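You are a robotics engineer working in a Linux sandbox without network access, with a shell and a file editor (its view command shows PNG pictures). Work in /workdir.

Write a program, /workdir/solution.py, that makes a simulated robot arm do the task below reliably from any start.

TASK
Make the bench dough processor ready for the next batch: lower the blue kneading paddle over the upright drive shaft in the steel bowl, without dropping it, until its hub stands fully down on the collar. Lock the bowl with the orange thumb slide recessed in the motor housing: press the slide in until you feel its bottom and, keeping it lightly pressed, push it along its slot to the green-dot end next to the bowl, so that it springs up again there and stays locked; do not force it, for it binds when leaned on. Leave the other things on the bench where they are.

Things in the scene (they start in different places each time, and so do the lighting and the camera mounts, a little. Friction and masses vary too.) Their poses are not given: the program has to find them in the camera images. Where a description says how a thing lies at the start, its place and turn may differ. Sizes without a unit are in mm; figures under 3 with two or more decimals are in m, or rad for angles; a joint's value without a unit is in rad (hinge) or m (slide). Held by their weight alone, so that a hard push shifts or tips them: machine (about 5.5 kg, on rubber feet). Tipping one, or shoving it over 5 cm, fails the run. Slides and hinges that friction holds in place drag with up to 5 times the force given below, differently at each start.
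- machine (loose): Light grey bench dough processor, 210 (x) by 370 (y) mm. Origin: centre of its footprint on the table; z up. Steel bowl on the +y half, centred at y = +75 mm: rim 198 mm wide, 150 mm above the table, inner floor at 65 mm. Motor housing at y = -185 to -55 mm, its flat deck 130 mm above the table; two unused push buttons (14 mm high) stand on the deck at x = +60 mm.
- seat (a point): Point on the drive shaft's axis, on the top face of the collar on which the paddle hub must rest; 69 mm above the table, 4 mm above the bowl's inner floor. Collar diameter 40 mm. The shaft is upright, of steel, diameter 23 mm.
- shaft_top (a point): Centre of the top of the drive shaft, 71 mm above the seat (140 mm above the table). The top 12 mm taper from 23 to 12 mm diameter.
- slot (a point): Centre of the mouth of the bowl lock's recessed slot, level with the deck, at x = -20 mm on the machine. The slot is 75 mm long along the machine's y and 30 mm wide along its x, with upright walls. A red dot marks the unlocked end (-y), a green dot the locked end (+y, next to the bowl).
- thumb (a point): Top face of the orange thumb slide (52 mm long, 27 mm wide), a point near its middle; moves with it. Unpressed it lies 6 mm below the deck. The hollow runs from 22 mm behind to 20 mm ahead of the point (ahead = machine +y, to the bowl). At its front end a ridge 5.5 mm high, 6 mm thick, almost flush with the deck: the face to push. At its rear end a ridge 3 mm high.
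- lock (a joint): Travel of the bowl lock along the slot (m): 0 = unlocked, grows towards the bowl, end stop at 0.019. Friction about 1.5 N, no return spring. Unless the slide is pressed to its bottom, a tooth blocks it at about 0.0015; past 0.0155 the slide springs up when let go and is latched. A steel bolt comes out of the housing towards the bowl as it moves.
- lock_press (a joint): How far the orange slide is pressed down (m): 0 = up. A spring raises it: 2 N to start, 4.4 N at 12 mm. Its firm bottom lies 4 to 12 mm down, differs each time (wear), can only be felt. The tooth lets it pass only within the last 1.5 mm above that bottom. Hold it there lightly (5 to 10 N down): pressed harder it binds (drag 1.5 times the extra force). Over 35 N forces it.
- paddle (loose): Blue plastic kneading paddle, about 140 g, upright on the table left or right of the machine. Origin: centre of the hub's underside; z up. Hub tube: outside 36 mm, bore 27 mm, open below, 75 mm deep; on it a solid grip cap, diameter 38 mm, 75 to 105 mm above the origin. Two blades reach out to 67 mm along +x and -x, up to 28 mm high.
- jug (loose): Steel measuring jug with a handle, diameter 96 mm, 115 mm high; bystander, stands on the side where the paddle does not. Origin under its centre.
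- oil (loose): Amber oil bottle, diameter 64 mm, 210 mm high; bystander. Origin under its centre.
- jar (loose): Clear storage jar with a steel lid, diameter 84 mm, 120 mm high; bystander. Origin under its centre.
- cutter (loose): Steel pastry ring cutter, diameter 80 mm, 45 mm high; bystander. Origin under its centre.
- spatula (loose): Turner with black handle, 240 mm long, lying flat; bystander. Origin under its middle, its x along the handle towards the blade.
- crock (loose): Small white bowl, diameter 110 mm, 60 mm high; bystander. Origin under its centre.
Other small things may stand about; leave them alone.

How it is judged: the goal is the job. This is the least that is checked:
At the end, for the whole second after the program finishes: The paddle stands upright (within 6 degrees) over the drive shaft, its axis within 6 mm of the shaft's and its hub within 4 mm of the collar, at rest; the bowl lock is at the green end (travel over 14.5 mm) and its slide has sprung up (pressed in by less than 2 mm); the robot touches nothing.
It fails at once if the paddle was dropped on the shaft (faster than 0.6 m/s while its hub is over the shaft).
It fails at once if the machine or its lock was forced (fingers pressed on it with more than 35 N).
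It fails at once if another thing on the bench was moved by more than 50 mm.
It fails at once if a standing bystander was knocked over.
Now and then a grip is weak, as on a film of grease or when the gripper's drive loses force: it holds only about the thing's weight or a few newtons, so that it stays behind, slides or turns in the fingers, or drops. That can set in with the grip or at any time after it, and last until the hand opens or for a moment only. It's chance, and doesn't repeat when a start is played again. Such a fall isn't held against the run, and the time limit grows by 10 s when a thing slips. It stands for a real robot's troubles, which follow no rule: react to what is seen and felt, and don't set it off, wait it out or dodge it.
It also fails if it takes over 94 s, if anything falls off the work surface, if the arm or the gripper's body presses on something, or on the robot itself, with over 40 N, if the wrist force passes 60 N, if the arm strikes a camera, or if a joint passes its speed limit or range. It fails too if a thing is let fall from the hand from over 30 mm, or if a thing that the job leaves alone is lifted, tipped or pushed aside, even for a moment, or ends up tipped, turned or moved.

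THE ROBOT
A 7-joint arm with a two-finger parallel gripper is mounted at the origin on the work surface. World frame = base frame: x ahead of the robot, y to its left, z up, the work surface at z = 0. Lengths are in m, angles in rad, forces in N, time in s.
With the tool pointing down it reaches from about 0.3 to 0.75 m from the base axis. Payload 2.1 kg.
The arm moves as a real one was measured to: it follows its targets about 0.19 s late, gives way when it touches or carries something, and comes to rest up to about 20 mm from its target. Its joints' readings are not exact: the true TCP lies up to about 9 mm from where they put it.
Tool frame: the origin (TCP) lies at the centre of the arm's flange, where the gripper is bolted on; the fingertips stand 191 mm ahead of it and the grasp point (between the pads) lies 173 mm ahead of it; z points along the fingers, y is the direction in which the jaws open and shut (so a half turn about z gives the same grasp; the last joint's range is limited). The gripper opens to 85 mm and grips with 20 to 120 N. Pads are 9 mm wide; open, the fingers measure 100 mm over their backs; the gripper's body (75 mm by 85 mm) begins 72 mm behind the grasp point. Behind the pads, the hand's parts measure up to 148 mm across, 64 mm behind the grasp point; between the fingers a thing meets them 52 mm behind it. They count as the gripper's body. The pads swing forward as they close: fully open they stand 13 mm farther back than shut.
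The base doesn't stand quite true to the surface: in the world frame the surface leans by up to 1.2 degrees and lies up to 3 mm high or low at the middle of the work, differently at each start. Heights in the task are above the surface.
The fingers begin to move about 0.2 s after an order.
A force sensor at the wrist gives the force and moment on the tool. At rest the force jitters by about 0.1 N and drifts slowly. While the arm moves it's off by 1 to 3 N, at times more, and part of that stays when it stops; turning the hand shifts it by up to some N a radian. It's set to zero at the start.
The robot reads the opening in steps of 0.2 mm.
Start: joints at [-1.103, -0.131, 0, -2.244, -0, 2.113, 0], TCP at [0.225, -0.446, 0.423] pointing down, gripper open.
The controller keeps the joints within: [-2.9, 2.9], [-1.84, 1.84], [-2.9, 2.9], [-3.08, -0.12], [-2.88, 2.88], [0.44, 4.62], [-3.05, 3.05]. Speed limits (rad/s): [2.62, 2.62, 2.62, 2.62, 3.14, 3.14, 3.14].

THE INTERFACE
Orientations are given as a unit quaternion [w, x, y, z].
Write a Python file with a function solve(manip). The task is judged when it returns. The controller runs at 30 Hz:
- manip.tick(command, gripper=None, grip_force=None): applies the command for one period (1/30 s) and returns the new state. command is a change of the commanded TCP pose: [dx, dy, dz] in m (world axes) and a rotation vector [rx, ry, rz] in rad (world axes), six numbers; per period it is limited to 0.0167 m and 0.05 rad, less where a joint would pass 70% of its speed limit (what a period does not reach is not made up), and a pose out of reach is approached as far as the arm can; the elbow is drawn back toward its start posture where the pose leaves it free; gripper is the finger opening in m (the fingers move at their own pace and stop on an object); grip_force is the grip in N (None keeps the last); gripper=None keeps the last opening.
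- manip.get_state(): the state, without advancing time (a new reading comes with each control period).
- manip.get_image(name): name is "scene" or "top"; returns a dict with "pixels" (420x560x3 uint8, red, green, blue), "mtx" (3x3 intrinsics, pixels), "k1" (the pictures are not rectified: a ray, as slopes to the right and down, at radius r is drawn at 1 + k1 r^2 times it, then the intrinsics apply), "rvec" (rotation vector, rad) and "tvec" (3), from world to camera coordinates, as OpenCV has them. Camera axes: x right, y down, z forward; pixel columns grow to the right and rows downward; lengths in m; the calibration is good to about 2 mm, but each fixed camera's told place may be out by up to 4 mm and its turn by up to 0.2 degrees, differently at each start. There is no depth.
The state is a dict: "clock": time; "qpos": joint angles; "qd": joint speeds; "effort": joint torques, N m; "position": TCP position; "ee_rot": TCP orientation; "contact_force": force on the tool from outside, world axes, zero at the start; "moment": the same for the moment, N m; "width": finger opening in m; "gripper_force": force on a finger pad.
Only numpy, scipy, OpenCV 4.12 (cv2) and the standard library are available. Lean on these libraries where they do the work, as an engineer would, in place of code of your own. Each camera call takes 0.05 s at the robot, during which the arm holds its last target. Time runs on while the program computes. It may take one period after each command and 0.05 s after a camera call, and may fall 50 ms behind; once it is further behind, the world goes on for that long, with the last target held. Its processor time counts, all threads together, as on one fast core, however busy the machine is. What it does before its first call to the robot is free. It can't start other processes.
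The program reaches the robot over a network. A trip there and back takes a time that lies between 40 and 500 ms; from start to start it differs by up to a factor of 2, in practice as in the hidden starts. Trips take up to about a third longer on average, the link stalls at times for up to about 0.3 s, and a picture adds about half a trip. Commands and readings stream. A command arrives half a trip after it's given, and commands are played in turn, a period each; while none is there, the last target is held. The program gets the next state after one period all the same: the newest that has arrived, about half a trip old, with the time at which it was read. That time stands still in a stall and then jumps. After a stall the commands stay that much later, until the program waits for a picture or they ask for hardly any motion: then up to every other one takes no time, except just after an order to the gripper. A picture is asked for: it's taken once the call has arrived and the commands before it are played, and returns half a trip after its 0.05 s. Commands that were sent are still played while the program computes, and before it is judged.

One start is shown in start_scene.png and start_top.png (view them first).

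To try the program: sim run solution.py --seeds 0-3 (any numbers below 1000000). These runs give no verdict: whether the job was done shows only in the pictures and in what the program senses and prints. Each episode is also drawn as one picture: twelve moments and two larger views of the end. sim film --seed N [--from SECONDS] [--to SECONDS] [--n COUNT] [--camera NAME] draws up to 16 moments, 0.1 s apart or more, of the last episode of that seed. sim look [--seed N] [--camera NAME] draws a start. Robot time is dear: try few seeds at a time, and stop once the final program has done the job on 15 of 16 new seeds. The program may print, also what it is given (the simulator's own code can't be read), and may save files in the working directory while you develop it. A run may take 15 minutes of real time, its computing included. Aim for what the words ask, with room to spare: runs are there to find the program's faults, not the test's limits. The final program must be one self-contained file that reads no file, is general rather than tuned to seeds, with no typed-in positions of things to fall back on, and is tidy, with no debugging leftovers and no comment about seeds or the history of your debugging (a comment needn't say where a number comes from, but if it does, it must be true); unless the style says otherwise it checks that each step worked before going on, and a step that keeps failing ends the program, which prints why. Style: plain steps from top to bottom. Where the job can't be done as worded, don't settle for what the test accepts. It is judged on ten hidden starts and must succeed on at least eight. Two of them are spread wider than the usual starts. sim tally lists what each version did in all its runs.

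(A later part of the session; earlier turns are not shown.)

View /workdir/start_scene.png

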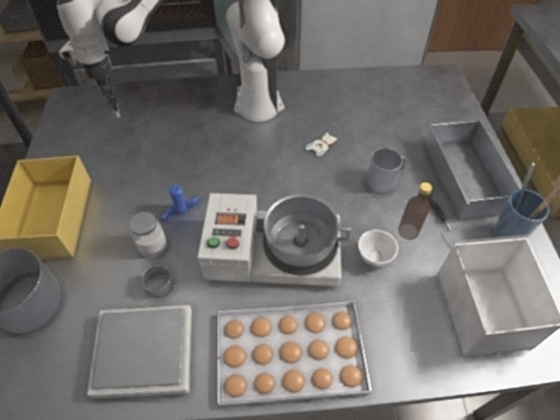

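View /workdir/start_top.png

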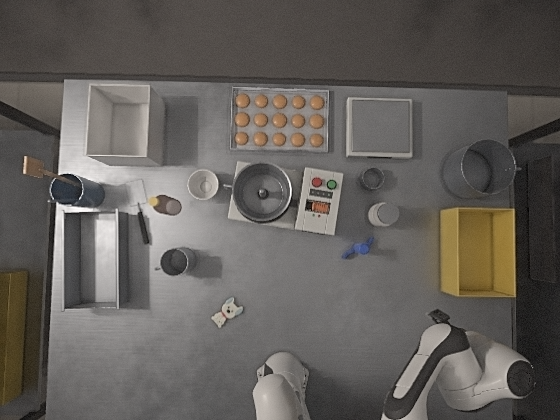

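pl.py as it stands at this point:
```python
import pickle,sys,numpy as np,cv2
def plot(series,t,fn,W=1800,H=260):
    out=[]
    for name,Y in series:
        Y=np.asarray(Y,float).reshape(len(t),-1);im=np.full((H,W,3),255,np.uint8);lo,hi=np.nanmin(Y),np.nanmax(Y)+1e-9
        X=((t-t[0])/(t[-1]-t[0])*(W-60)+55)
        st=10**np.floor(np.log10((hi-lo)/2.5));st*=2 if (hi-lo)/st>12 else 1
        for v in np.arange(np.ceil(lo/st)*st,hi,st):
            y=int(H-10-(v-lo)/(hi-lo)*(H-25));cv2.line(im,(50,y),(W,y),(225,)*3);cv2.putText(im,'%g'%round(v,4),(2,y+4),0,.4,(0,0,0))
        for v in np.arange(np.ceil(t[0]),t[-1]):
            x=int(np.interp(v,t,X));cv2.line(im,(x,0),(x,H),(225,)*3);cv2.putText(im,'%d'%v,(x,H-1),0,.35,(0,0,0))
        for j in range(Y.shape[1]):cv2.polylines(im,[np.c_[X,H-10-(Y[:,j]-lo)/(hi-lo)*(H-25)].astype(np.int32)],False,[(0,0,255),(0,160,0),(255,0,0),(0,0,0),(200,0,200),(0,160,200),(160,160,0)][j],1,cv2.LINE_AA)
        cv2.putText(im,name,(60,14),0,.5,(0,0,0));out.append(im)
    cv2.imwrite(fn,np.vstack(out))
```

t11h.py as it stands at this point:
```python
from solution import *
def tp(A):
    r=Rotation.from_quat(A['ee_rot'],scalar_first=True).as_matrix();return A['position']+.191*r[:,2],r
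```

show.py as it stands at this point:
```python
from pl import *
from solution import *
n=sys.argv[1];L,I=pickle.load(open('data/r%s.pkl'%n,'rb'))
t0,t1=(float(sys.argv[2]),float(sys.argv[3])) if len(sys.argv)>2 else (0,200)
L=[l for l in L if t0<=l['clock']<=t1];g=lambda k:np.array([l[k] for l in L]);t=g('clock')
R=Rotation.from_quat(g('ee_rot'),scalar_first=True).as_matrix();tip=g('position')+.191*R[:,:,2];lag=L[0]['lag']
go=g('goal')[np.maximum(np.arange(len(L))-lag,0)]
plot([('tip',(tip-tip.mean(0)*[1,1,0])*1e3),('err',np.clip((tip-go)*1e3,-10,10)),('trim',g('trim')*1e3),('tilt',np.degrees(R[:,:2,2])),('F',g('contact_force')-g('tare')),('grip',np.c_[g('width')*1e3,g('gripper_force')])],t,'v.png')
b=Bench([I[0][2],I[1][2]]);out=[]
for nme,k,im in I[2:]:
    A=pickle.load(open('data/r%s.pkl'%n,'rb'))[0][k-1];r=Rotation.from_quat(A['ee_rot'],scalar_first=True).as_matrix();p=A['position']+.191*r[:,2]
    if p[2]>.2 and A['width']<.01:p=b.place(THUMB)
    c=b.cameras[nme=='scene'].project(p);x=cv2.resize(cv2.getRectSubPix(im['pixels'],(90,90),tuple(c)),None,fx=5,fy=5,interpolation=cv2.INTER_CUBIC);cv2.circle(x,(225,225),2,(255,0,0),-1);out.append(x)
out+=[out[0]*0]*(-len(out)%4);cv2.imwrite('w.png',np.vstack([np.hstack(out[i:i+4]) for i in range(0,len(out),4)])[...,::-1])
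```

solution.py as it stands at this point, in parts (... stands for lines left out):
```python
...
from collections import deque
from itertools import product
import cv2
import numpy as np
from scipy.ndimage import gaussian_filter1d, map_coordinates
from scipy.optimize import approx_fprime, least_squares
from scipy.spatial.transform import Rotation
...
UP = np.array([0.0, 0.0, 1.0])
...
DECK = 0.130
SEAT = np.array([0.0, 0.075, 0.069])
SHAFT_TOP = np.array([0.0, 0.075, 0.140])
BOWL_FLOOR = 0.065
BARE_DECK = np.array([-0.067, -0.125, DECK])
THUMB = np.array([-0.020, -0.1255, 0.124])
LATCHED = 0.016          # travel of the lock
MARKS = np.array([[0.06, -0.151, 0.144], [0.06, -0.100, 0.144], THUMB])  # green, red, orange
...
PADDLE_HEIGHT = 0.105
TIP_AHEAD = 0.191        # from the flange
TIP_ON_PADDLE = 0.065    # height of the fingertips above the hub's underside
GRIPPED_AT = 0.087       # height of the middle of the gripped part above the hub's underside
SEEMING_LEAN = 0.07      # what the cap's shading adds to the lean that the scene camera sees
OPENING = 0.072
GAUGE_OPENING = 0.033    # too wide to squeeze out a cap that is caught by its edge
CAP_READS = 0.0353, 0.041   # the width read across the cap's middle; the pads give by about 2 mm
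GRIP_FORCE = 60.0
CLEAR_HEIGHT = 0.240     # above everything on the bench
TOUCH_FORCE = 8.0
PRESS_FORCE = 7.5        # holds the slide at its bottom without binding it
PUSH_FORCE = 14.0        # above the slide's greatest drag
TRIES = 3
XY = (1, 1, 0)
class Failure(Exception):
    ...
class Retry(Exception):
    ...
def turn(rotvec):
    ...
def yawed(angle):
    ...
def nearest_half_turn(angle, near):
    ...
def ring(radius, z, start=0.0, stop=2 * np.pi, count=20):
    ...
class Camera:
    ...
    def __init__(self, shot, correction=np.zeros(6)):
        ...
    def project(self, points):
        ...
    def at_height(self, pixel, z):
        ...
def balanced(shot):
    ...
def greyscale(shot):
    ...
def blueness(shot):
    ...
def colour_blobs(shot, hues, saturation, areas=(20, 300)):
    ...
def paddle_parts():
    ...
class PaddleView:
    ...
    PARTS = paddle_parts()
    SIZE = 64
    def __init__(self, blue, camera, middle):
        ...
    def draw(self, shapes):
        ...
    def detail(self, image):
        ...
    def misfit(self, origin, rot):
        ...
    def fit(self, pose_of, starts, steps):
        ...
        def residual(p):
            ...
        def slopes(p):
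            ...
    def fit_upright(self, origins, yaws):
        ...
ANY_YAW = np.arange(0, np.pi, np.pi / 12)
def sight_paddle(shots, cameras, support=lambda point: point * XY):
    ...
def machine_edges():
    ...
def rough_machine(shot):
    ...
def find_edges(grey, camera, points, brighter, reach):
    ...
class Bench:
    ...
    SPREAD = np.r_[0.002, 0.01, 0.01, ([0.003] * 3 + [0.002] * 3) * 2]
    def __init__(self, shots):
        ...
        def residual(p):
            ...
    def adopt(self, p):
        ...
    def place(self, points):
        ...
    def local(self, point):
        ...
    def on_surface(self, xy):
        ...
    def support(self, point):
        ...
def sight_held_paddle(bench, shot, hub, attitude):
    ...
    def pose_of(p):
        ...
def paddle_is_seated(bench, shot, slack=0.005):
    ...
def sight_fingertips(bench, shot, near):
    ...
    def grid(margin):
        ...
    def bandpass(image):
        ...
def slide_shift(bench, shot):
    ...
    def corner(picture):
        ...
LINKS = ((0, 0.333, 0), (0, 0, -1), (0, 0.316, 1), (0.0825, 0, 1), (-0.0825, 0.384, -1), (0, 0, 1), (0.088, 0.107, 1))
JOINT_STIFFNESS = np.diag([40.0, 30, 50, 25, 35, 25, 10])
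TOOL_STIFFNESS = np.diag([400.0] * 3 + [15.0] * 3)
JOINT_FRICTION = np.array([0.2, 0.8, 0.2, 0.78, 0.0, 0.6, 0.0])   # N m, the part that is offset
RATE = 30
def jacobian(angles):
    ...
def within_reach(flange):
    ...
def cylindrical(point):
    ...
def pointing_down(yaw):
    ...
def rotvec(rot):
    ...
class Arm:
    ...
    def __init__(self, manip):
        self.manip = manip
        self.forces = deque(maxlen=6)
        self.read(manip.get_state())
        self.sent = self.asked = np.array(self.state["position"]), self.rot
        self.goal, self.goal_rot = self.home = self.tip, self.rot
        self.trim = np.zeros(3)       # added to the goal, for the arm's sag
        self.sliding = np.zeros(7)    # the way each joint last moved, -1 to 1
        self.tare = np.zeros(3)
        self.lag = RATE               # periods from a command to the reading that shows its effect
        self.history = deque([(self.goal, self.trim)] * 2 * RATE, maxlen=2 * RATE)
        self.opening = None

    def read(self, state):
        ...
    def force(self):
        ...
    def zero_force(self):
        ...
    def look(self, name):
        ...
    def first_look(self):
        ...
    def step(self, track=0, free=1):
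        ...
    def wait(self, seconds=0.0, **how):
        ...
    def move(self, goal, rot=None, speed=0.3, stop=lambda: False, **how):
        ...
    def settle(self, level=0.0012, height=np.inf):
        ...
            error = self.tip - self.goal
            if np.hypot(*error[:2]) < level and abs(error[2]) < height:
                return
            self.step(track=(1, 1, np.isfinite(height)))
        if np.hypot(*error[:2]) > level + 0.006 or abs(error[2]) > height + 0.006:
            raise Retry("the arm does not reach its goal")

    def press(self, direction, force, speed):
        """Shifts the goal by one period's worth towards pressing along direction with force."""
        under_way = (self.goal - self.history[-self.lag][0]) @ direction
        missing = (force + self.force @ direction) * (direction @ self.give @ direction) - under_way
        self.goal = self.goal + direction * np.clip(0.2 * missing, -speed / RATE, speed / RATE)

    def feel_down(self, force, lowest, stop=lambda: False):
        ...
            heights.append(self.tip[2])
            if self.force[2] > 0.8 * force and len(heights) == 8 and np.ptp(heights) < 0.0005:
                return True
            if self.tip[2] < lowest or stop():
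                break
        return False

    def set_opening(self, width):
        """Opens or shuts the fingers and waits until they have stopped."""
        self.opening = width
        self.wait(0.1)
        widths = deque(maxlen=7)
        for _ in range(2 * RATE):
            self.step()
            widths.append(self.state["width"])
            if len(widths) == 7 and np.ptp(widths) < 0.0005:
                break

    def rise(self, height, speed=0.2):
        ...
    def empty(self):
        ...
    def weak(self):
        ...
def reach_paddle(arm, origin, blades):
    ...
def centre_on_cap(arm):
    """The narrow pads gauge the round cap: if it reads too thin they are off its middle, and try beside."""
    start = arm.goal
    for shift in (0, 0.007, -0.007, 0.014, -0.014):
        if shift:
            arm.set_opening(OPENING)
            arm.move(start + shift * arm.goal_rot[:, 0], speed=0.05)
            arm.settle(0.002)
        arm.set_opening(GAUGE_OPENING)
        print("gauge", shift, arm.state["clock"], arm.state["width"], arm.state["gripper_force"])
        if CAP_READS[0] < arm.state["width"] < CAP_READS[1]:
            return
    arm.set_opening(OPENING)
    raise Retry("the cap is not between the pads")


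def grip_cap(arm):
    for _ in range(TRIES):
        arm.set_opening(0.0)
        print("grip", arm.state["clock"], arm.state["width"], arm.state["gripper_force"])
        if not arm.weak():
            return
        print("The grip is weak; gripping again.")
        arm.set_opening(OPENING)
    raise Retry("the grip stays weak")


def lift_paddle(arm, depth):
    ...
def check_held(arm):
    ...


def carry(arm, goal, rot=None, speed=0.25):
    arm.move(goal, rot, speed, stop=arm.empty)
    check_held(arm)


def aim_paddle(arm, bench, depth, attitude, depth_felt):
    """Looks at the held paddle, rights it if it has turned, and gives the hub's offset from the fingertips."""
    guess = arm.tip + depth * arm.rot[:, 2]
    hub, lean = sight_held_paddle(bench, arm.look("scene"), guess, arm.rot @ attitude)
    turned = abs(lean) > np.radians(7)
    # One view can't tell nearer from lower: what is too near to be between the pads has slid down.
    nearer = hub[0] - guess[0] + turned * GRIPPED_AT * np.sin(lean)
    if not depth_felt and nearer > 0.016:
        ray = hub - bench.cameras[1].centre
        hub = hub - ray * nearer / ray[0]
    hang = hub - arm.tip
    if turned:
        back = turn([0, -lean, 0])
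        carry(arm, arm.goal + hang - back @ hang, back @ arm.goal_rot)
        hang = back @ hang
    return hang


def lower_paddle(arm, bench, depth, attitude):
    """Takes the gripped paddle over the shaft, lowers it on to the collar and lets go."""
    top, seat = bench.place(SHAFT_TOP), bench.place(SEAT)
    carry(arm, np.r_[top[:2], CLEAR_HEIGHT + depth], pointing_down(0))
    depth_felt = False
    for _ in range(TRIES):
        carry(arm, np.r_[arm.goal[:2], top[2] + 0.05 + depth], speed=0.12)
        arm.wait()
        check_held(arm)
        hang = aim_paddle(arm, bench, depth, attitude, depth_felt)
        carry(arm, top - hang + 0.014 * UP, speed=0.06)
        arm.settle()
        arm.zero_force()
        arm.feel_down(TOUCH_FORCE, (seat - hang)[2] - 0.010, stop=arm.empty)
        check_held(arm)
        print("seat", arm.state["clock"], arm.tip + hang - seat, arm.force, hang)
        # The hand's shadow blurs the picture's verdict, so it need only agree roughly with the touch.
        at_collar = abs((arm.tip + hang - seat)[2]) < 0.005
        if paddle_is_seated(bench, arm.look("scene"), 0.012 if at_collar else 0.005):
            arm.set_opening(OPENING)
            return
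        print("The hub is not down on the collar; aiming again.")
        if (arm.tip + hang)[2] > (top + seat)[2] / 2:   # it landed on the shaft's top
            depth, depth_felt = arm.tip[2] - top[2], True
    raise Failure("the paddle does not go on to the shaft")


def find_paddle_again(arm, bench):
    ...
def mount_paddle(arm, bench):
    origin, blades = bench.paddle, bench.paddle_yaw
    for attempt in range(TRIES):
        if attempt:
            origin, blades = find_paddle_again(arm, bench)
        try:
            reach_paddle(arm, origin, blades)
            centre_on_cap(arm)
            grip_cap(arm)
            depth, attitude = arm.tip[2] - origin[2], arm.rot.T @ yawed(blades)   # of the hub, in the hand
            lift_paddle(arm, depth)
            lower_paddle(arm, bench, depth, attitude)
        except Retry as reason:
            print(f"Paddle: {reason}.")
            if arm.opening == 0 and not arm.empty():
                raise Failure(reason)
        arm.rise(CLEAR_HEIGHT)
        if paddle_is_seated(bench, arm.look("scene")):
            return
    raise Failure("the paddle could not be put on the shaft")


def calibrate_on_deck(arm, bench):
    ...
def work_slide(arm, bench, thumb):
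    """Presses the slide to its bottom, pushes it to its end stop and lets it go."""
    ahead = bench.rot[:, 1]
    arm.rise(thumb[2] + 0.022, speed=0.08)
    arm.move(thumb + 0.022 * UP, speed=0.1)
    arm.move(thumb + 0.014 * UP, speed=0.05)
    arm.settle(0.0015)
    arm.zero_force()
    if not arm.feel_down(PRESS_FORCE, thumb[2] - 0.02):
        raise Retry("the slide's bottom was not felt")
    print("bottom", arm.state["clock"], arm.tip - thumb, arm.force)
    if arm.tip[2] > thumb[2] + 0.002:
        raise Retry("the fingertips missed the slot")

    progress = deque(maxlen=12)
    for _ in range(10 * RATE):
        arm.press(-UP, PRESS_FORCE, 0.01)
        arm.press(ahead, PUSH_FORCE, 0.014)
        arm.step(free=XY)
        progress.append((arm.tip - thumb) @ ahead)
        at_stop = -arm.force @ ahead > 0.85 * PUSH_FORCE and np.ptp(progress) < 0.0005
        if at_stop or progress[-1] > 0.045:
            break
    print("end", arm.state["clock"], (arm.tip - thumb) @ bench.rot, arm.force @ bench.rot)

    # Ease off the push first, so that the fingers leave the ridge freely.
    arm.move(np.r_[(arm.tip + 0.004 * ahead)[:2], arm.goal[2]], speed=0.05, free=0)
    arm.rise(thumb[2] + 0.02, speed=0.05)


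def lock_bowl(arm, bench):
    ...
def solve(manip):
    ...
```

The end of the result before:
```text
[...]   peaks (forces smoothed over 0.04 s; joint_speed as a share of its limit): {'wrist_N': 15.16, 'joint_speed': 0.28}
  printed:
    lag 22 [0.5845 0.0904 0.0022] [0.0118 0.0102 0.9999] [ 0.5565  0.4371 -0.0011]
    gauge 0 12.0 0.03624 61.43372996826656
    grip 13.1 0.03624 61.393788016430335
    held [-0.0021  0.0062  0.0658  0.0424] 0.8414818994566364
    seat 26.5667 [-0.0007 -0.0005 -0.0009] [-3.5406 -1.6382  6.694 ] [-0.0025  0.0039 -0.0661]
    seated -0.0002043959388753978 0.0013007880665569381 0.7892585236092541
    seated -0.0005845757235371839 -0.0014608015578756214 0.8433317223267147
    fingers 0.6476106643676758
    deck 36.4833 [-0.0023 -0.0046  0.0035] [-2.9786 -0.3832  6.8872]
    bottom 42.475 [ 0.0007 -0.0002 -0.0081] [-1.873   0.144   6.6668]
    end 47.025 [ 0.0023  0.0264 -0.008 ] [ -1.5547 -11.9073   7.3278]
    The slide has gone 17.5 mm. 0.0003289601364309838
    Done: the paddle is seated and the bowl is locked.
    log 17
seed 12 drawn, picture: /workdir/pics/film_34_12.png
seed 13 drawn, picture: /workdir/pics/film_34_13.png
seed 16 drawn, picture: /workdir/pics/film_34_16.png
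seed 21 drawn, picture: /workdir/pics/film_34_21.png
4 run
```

```bash
cd /workdir; cat > t15.py <<'E'
from solution import *
from pl import *
from t11h import tp
for n in map(int,sys.argv[1:]):
    L,I=pickle.load(open('data/r%d.pkl'%n,'rb'));b=Bench([I[0][2],I[1][2]])
    a=np.array([b.local(tp(l)[0])-THUMB for l in L])*1e3;F=np.array([(l['contact_force']-l['tare'])@b.rot for l in L])
    m=(abs(a[:,0])<12)&(a[:,2]<4)&(abs(a[:,1])<50)&(F[:,1]<-3)
    if m.any():print(n,'press during push %.1f..%.1f  push max %.1f'%(F[m,2].min(),F[m,2].max(),-F[m,1].min()))
E
python3 t15.py 17 18 19 20; python3 show.py 19 7 32
```

View /workdir/v.png

View /workdir/w.png

```text
17 press during push 3.9..8.0  push max 13.2
18 press during push 1.4..8.5  push max 13.8
19 press during push 3.8..8.1  push max 13.8
20 press during push 3.9..9.3  push max 14.1
```

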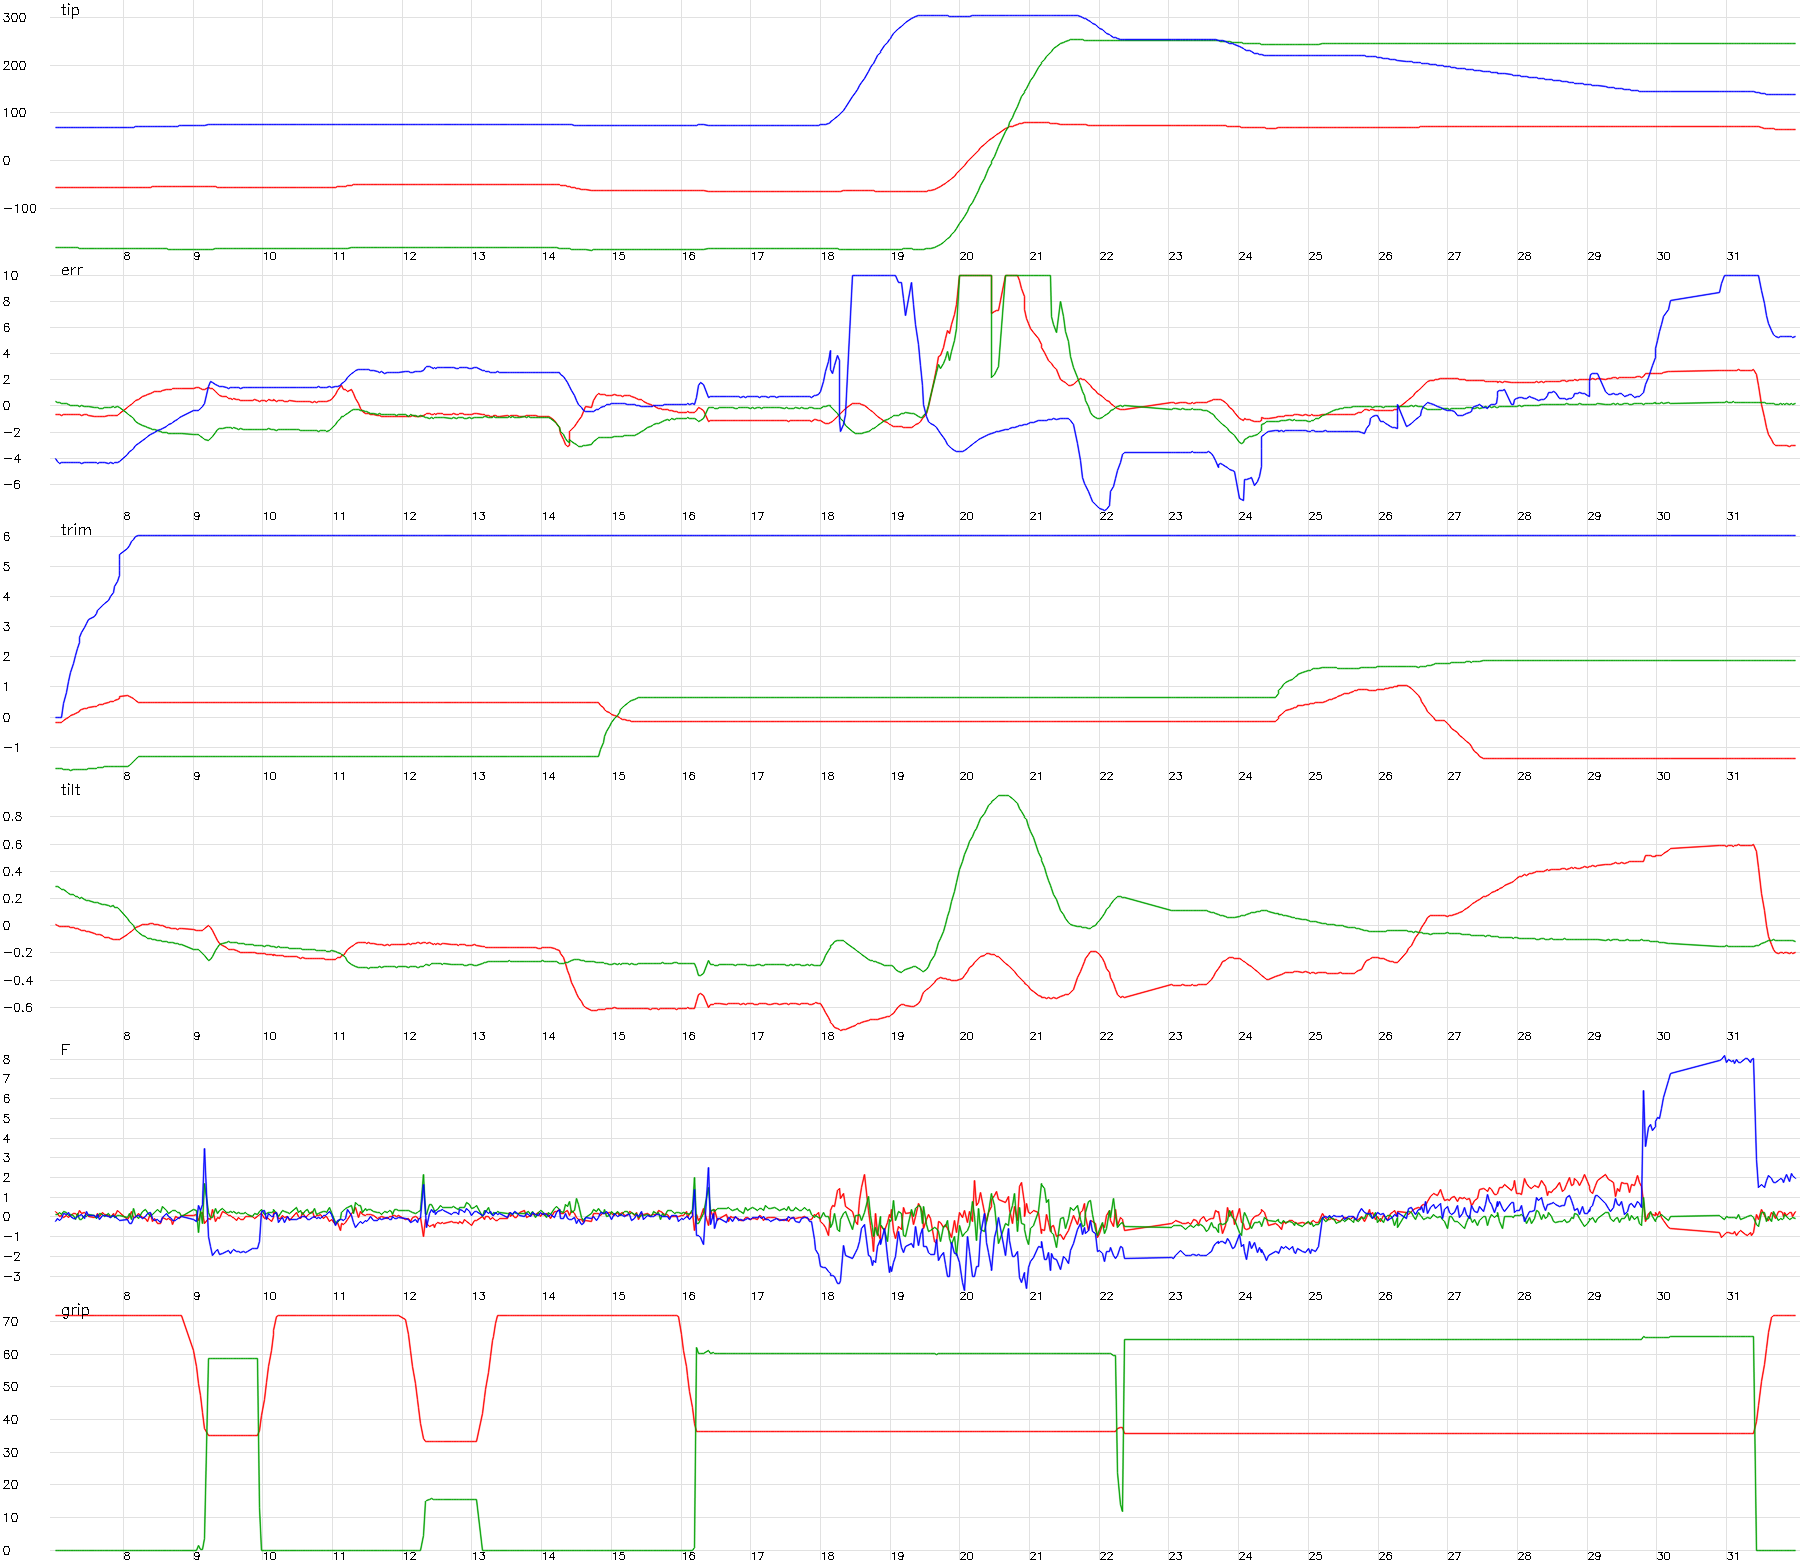

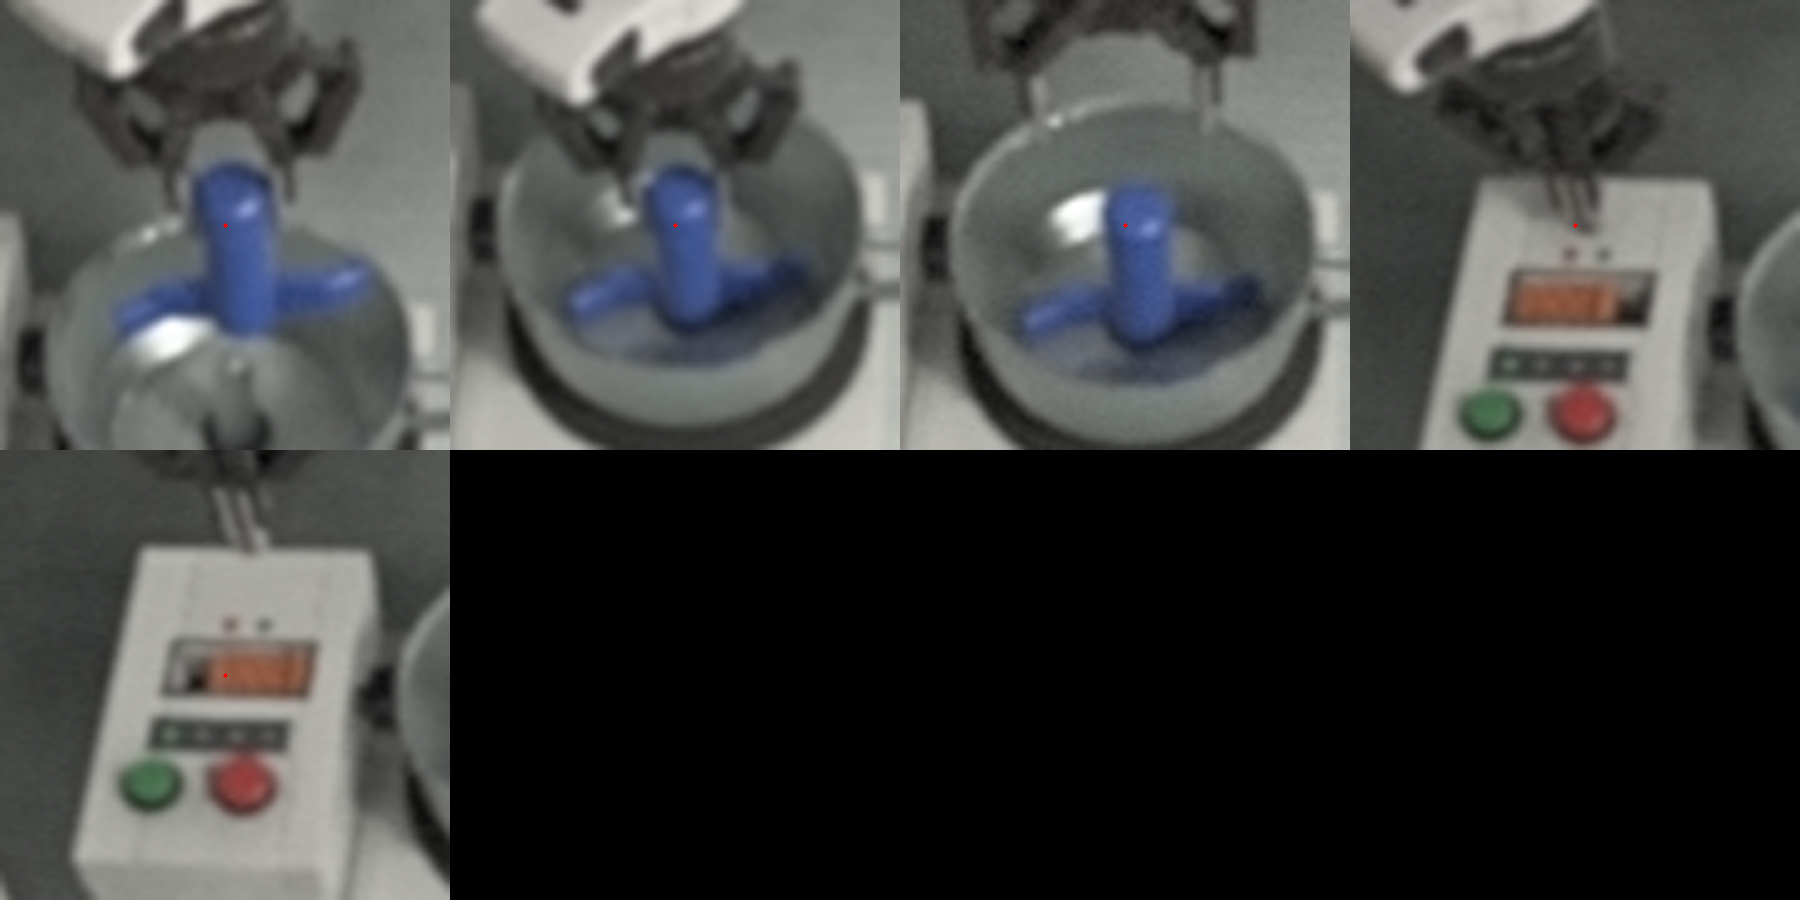

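```bash
cd /workdir; cat > t16.py <<'E'
from solution import *
from pl import *
from t11h import tp
S=[]
for n in map(int,sys.argv[1:]):
    L,I=pickle.load(open('data/r%d.pkl'%n,'rb'));b=Bench([I[0][2],I[1][2]]);M=L[-300:-40];lag=L[0]['lag'];G=L[-300-lag+4:-40-lag+4]
    a=np.array([b.local(tp(l)[0])-THUMB for l in M])*1e3;F=np.array([(l['contact_force']-l['tare'])@b.rot for l in M]);g=np.array([b.local(l['goal'])-THUMB for l in G])*1e3
    p=b.place(THUMB);print(n,'yaw-bearing',np.degrees(b.yaw-np.arctan2(p[1],p[0])))
    S.append(('%d F xyz, sliding 2 4 6, tip y/3'%n,np.c_[F,np.array([l['sl'][1::2] for l in G])*[2,2.2,2.4],a[:,1]/3]))
    S.append(('tip xz goal xz',np.c_[a[:,::2]-a[130,::2],g[:,::2]-g[130,::2]].clip(-8,8)))
plot(S,np.arange(260)/30,'v.png',W=1400,H=240)
E
python3 t16.py 17 18 19 20
```

View /workdir/v.png

```text
17 yaw-bearing -11.413123181123016
18 yaw-bearing -4.759102112278174
19 yaw-bearing 18.53457460434884
20 yaw-bearing -1.3220007565521477
```

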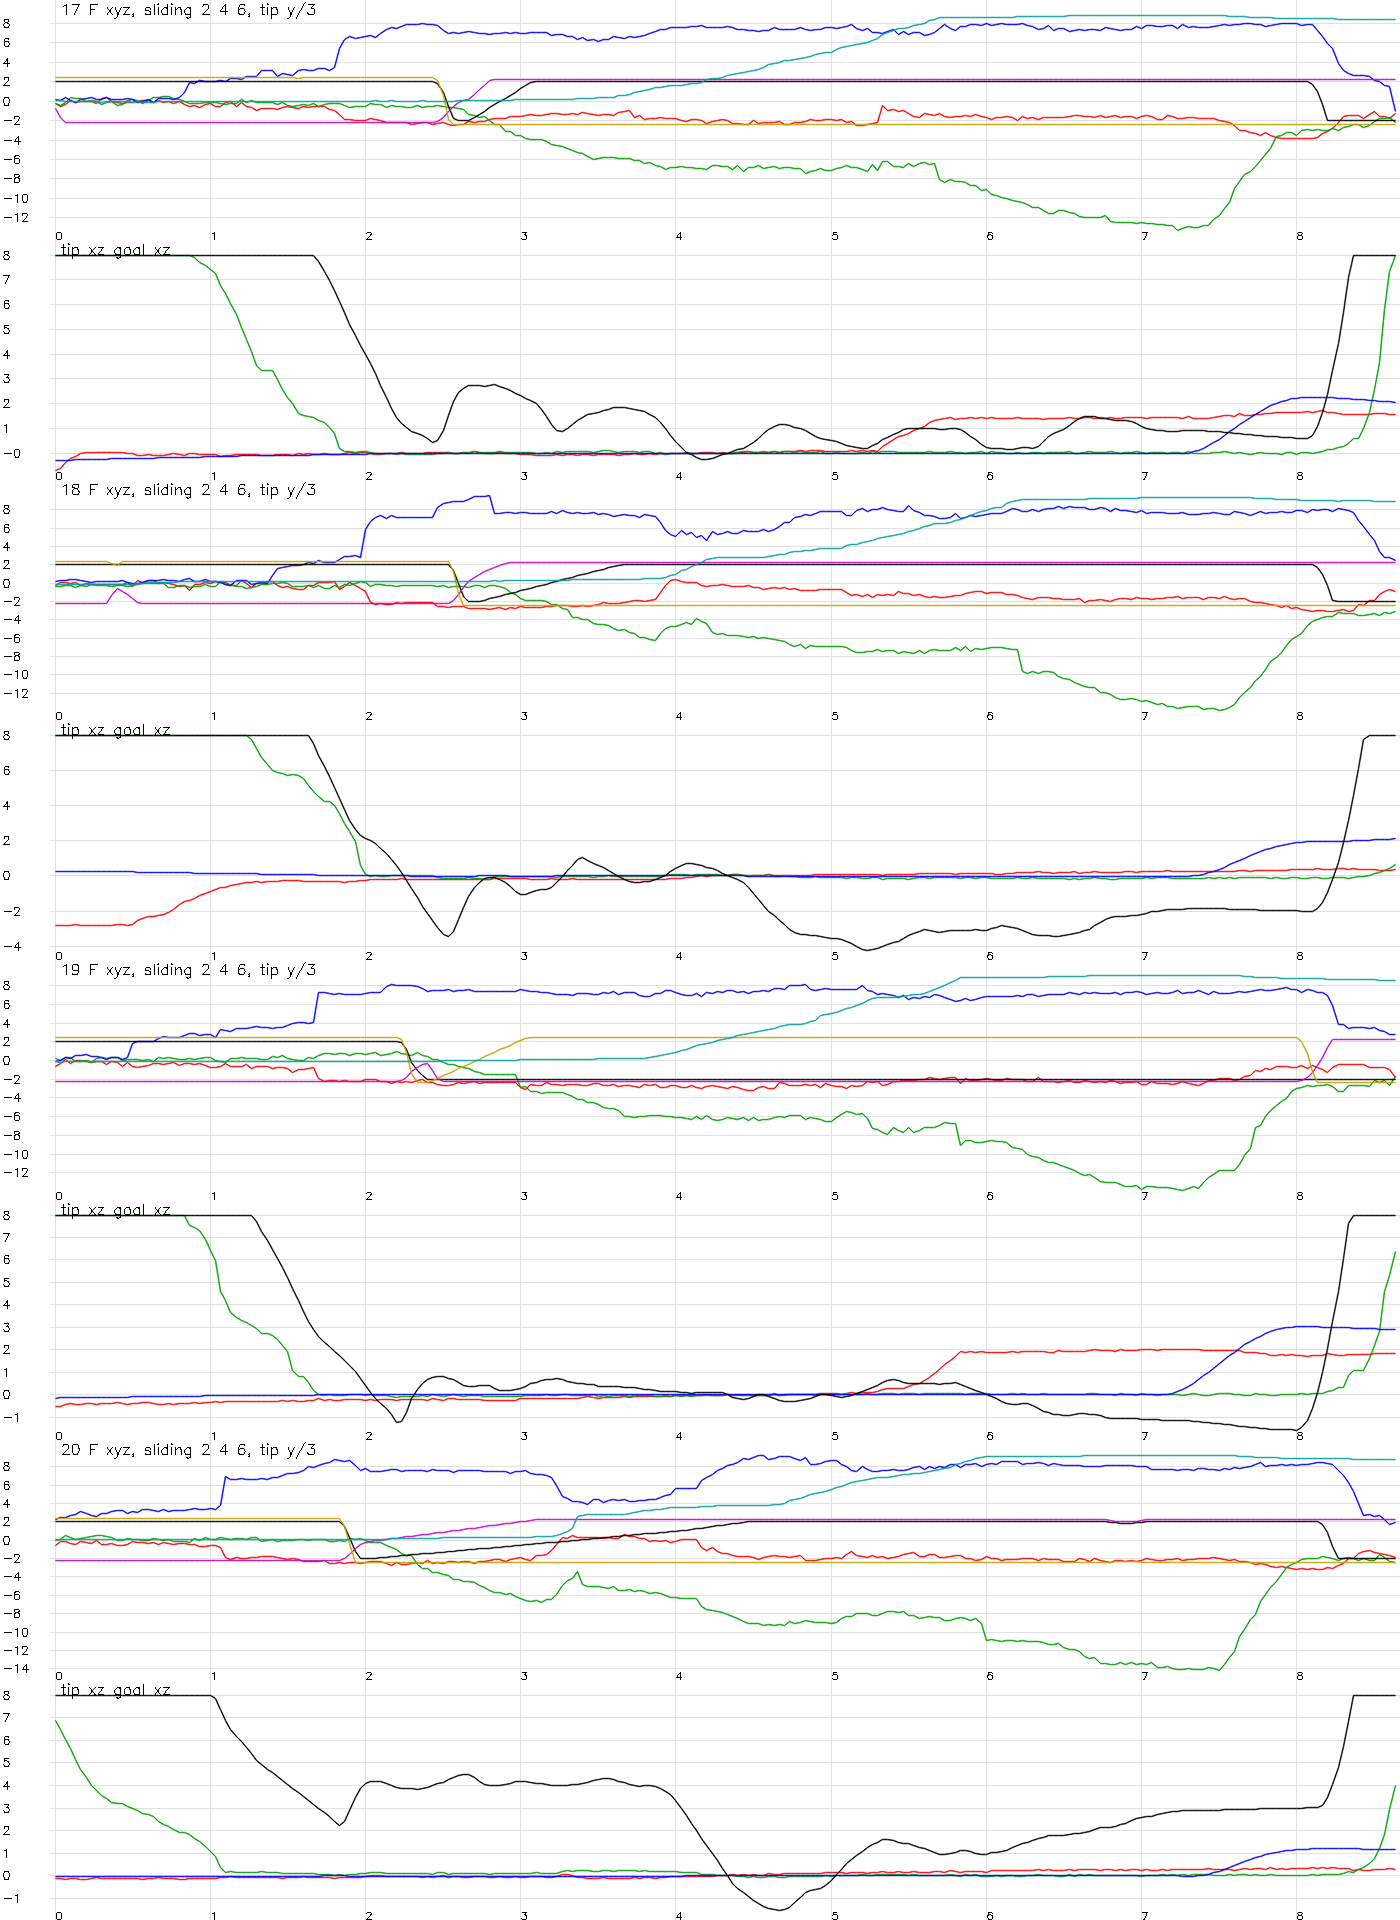

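```bash
cd /workdir; python3 - <<'E'
s=open('solution.py').read()
def rep(a,b):
    global s
    assert s.count(a)==1,a
    s=s.replace(a,b)
def sub(a,b,new):
    global s
    i=s.index(a);j=s.index(b,i);s=s[:i]+new+s[j:]
sub("    def press(self","    def set_opening",'''    def under_way(self):
        """The shift of the goal that the readings don't show yet."""
        return self.goal - self.history[-self.lag][0]

    def feel_down(self, force, lowest, stop=lambda: False):
        """Goes down until something firm bears the force. False if nothing does above lowest."""
        heights = deque(maxlen=8)
        for _ in range(15 * RATE):
            missing = (force - self.force[2]) * self.give[2, 2] + self.under_way()[2]
            self.goal = self.goal - UP * np.clip(0.2 * missing, -0.02 / RATE, 0.02 / RATE)
            untouched = np.linalg.norm(self.force) < 1.2
            self.step(track=np.multiply(XY, untouched), free=untouched)
            heights.append(self.tip[2])
            if self.force[2] > 0.8 * force and len(heights) == 8 and np.ptp(heights) < 0.0005:
                return True
            if self.tip[2] < lowest or stop():
                break
        return False

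    def exert(self, force):
        """One period of pressing with the given force vector on a level surface."""
        self.goal = self.goal + 0.2 * (self.give @ (force + self.force) - self.under_way())
        self.step(free=XY)

''')
rep('''        arm.press(-UP, PRESS_FORCE, 0.01)
        arm.press(ahead, PUSH_FORCE, 0.014)
        arm.step(free=XY)
''','''        push = -arm.force @ ahead
        arm.exert(min(push + 5, PUSH_FORCE) * ahead - PRESS_FORCE * UP)
''')
rep("at_stop = -arm.force @ ahead >","at_stop = push >")
rep("        self.opening = None\n","        self.give = None              # the arm's compliance, m/N\n        self.opening = None\n")
sub("        # The hand's shadow blurs","            arm.set_opening",'''        if paddle_is_seated(bench, arm.look("scene"), slack=0.010):   # the hand shades the cap
''')
rep("def aim_paddle(arm, bench, depth, attitude, depth_felt):","def aim_paddle(arm, bench, depth, attitude, grip_width):")
sub("    # One view can't tell","        ray = hub",'''    # One view can't tell nearer from lower. It is lower if the grip has changed, or if it seems
    # too near to be between the pads.
    nearer = hub[0] - guess[0] + turned * GRIPPED_AT * np.sin(lean)
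    if nearer > (0 if abs(arm.state["width"] - grip_width) > 0.0004 else 0.016):
''')
rep("    depth_felt = False\n","")
rep('''    top, seat = bench.place(SHAFT_TOP), bench.place(SEAT)
''','''    top, seat = bench.place(SHAFT_TOP), bench.place(SEAT)
''')
rep("def lower_paddle(arm, bench, depth, attitude):","def lower_paddle(arm, bench, depth, attitude, grip_width):")
rep("attitude, depth_felt)","attitude, grip_width)")
rep('depth, depth_felt = arm.tip[2] - top[2], True','depth, grip_width = arm.tip[2] - top[2], arm.state["width"]')
rep("            grip_cap(arm)\n","            grip_width = grip_cap(arm)\n")
rep("lower_paddle(arm, bench, depth, attitude)\n","lower_paddle(arm, bench, depth, attitude, grip_width)\n")
rep('''        if not arm.weak():
            return
''','''        if not arm.weak():
            return arm.state["width"]
''')
open('solution.py','w').write(s)
E
python3 -c "
from solution import *
import pickle
o=[]
for n in (15,16):
  L,I=pickle.load(open('data/r%d.pkl'%n,'rb'));b=Bench([I[0][2],I[1][2]])
  for k in (0,1):
    c=tuple(b.cameras[k].project(b.paddle+.05*UP));f=lambda x:cv2.resize(cv2.getRectSubPix(x,(70,70),c),None,fx=5,fy=5)
    o.append(np.vstack([f(I[k][2]['pixels']),np.repeat(np.clip(f(blueness(I[k][2]))*5+20,0,255).astype(np.uint8)[...,None],3,2)]))
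cv2.imwrite('w.png',np.hstack(o)[...,::-1])"
```

View /workdir/w.png

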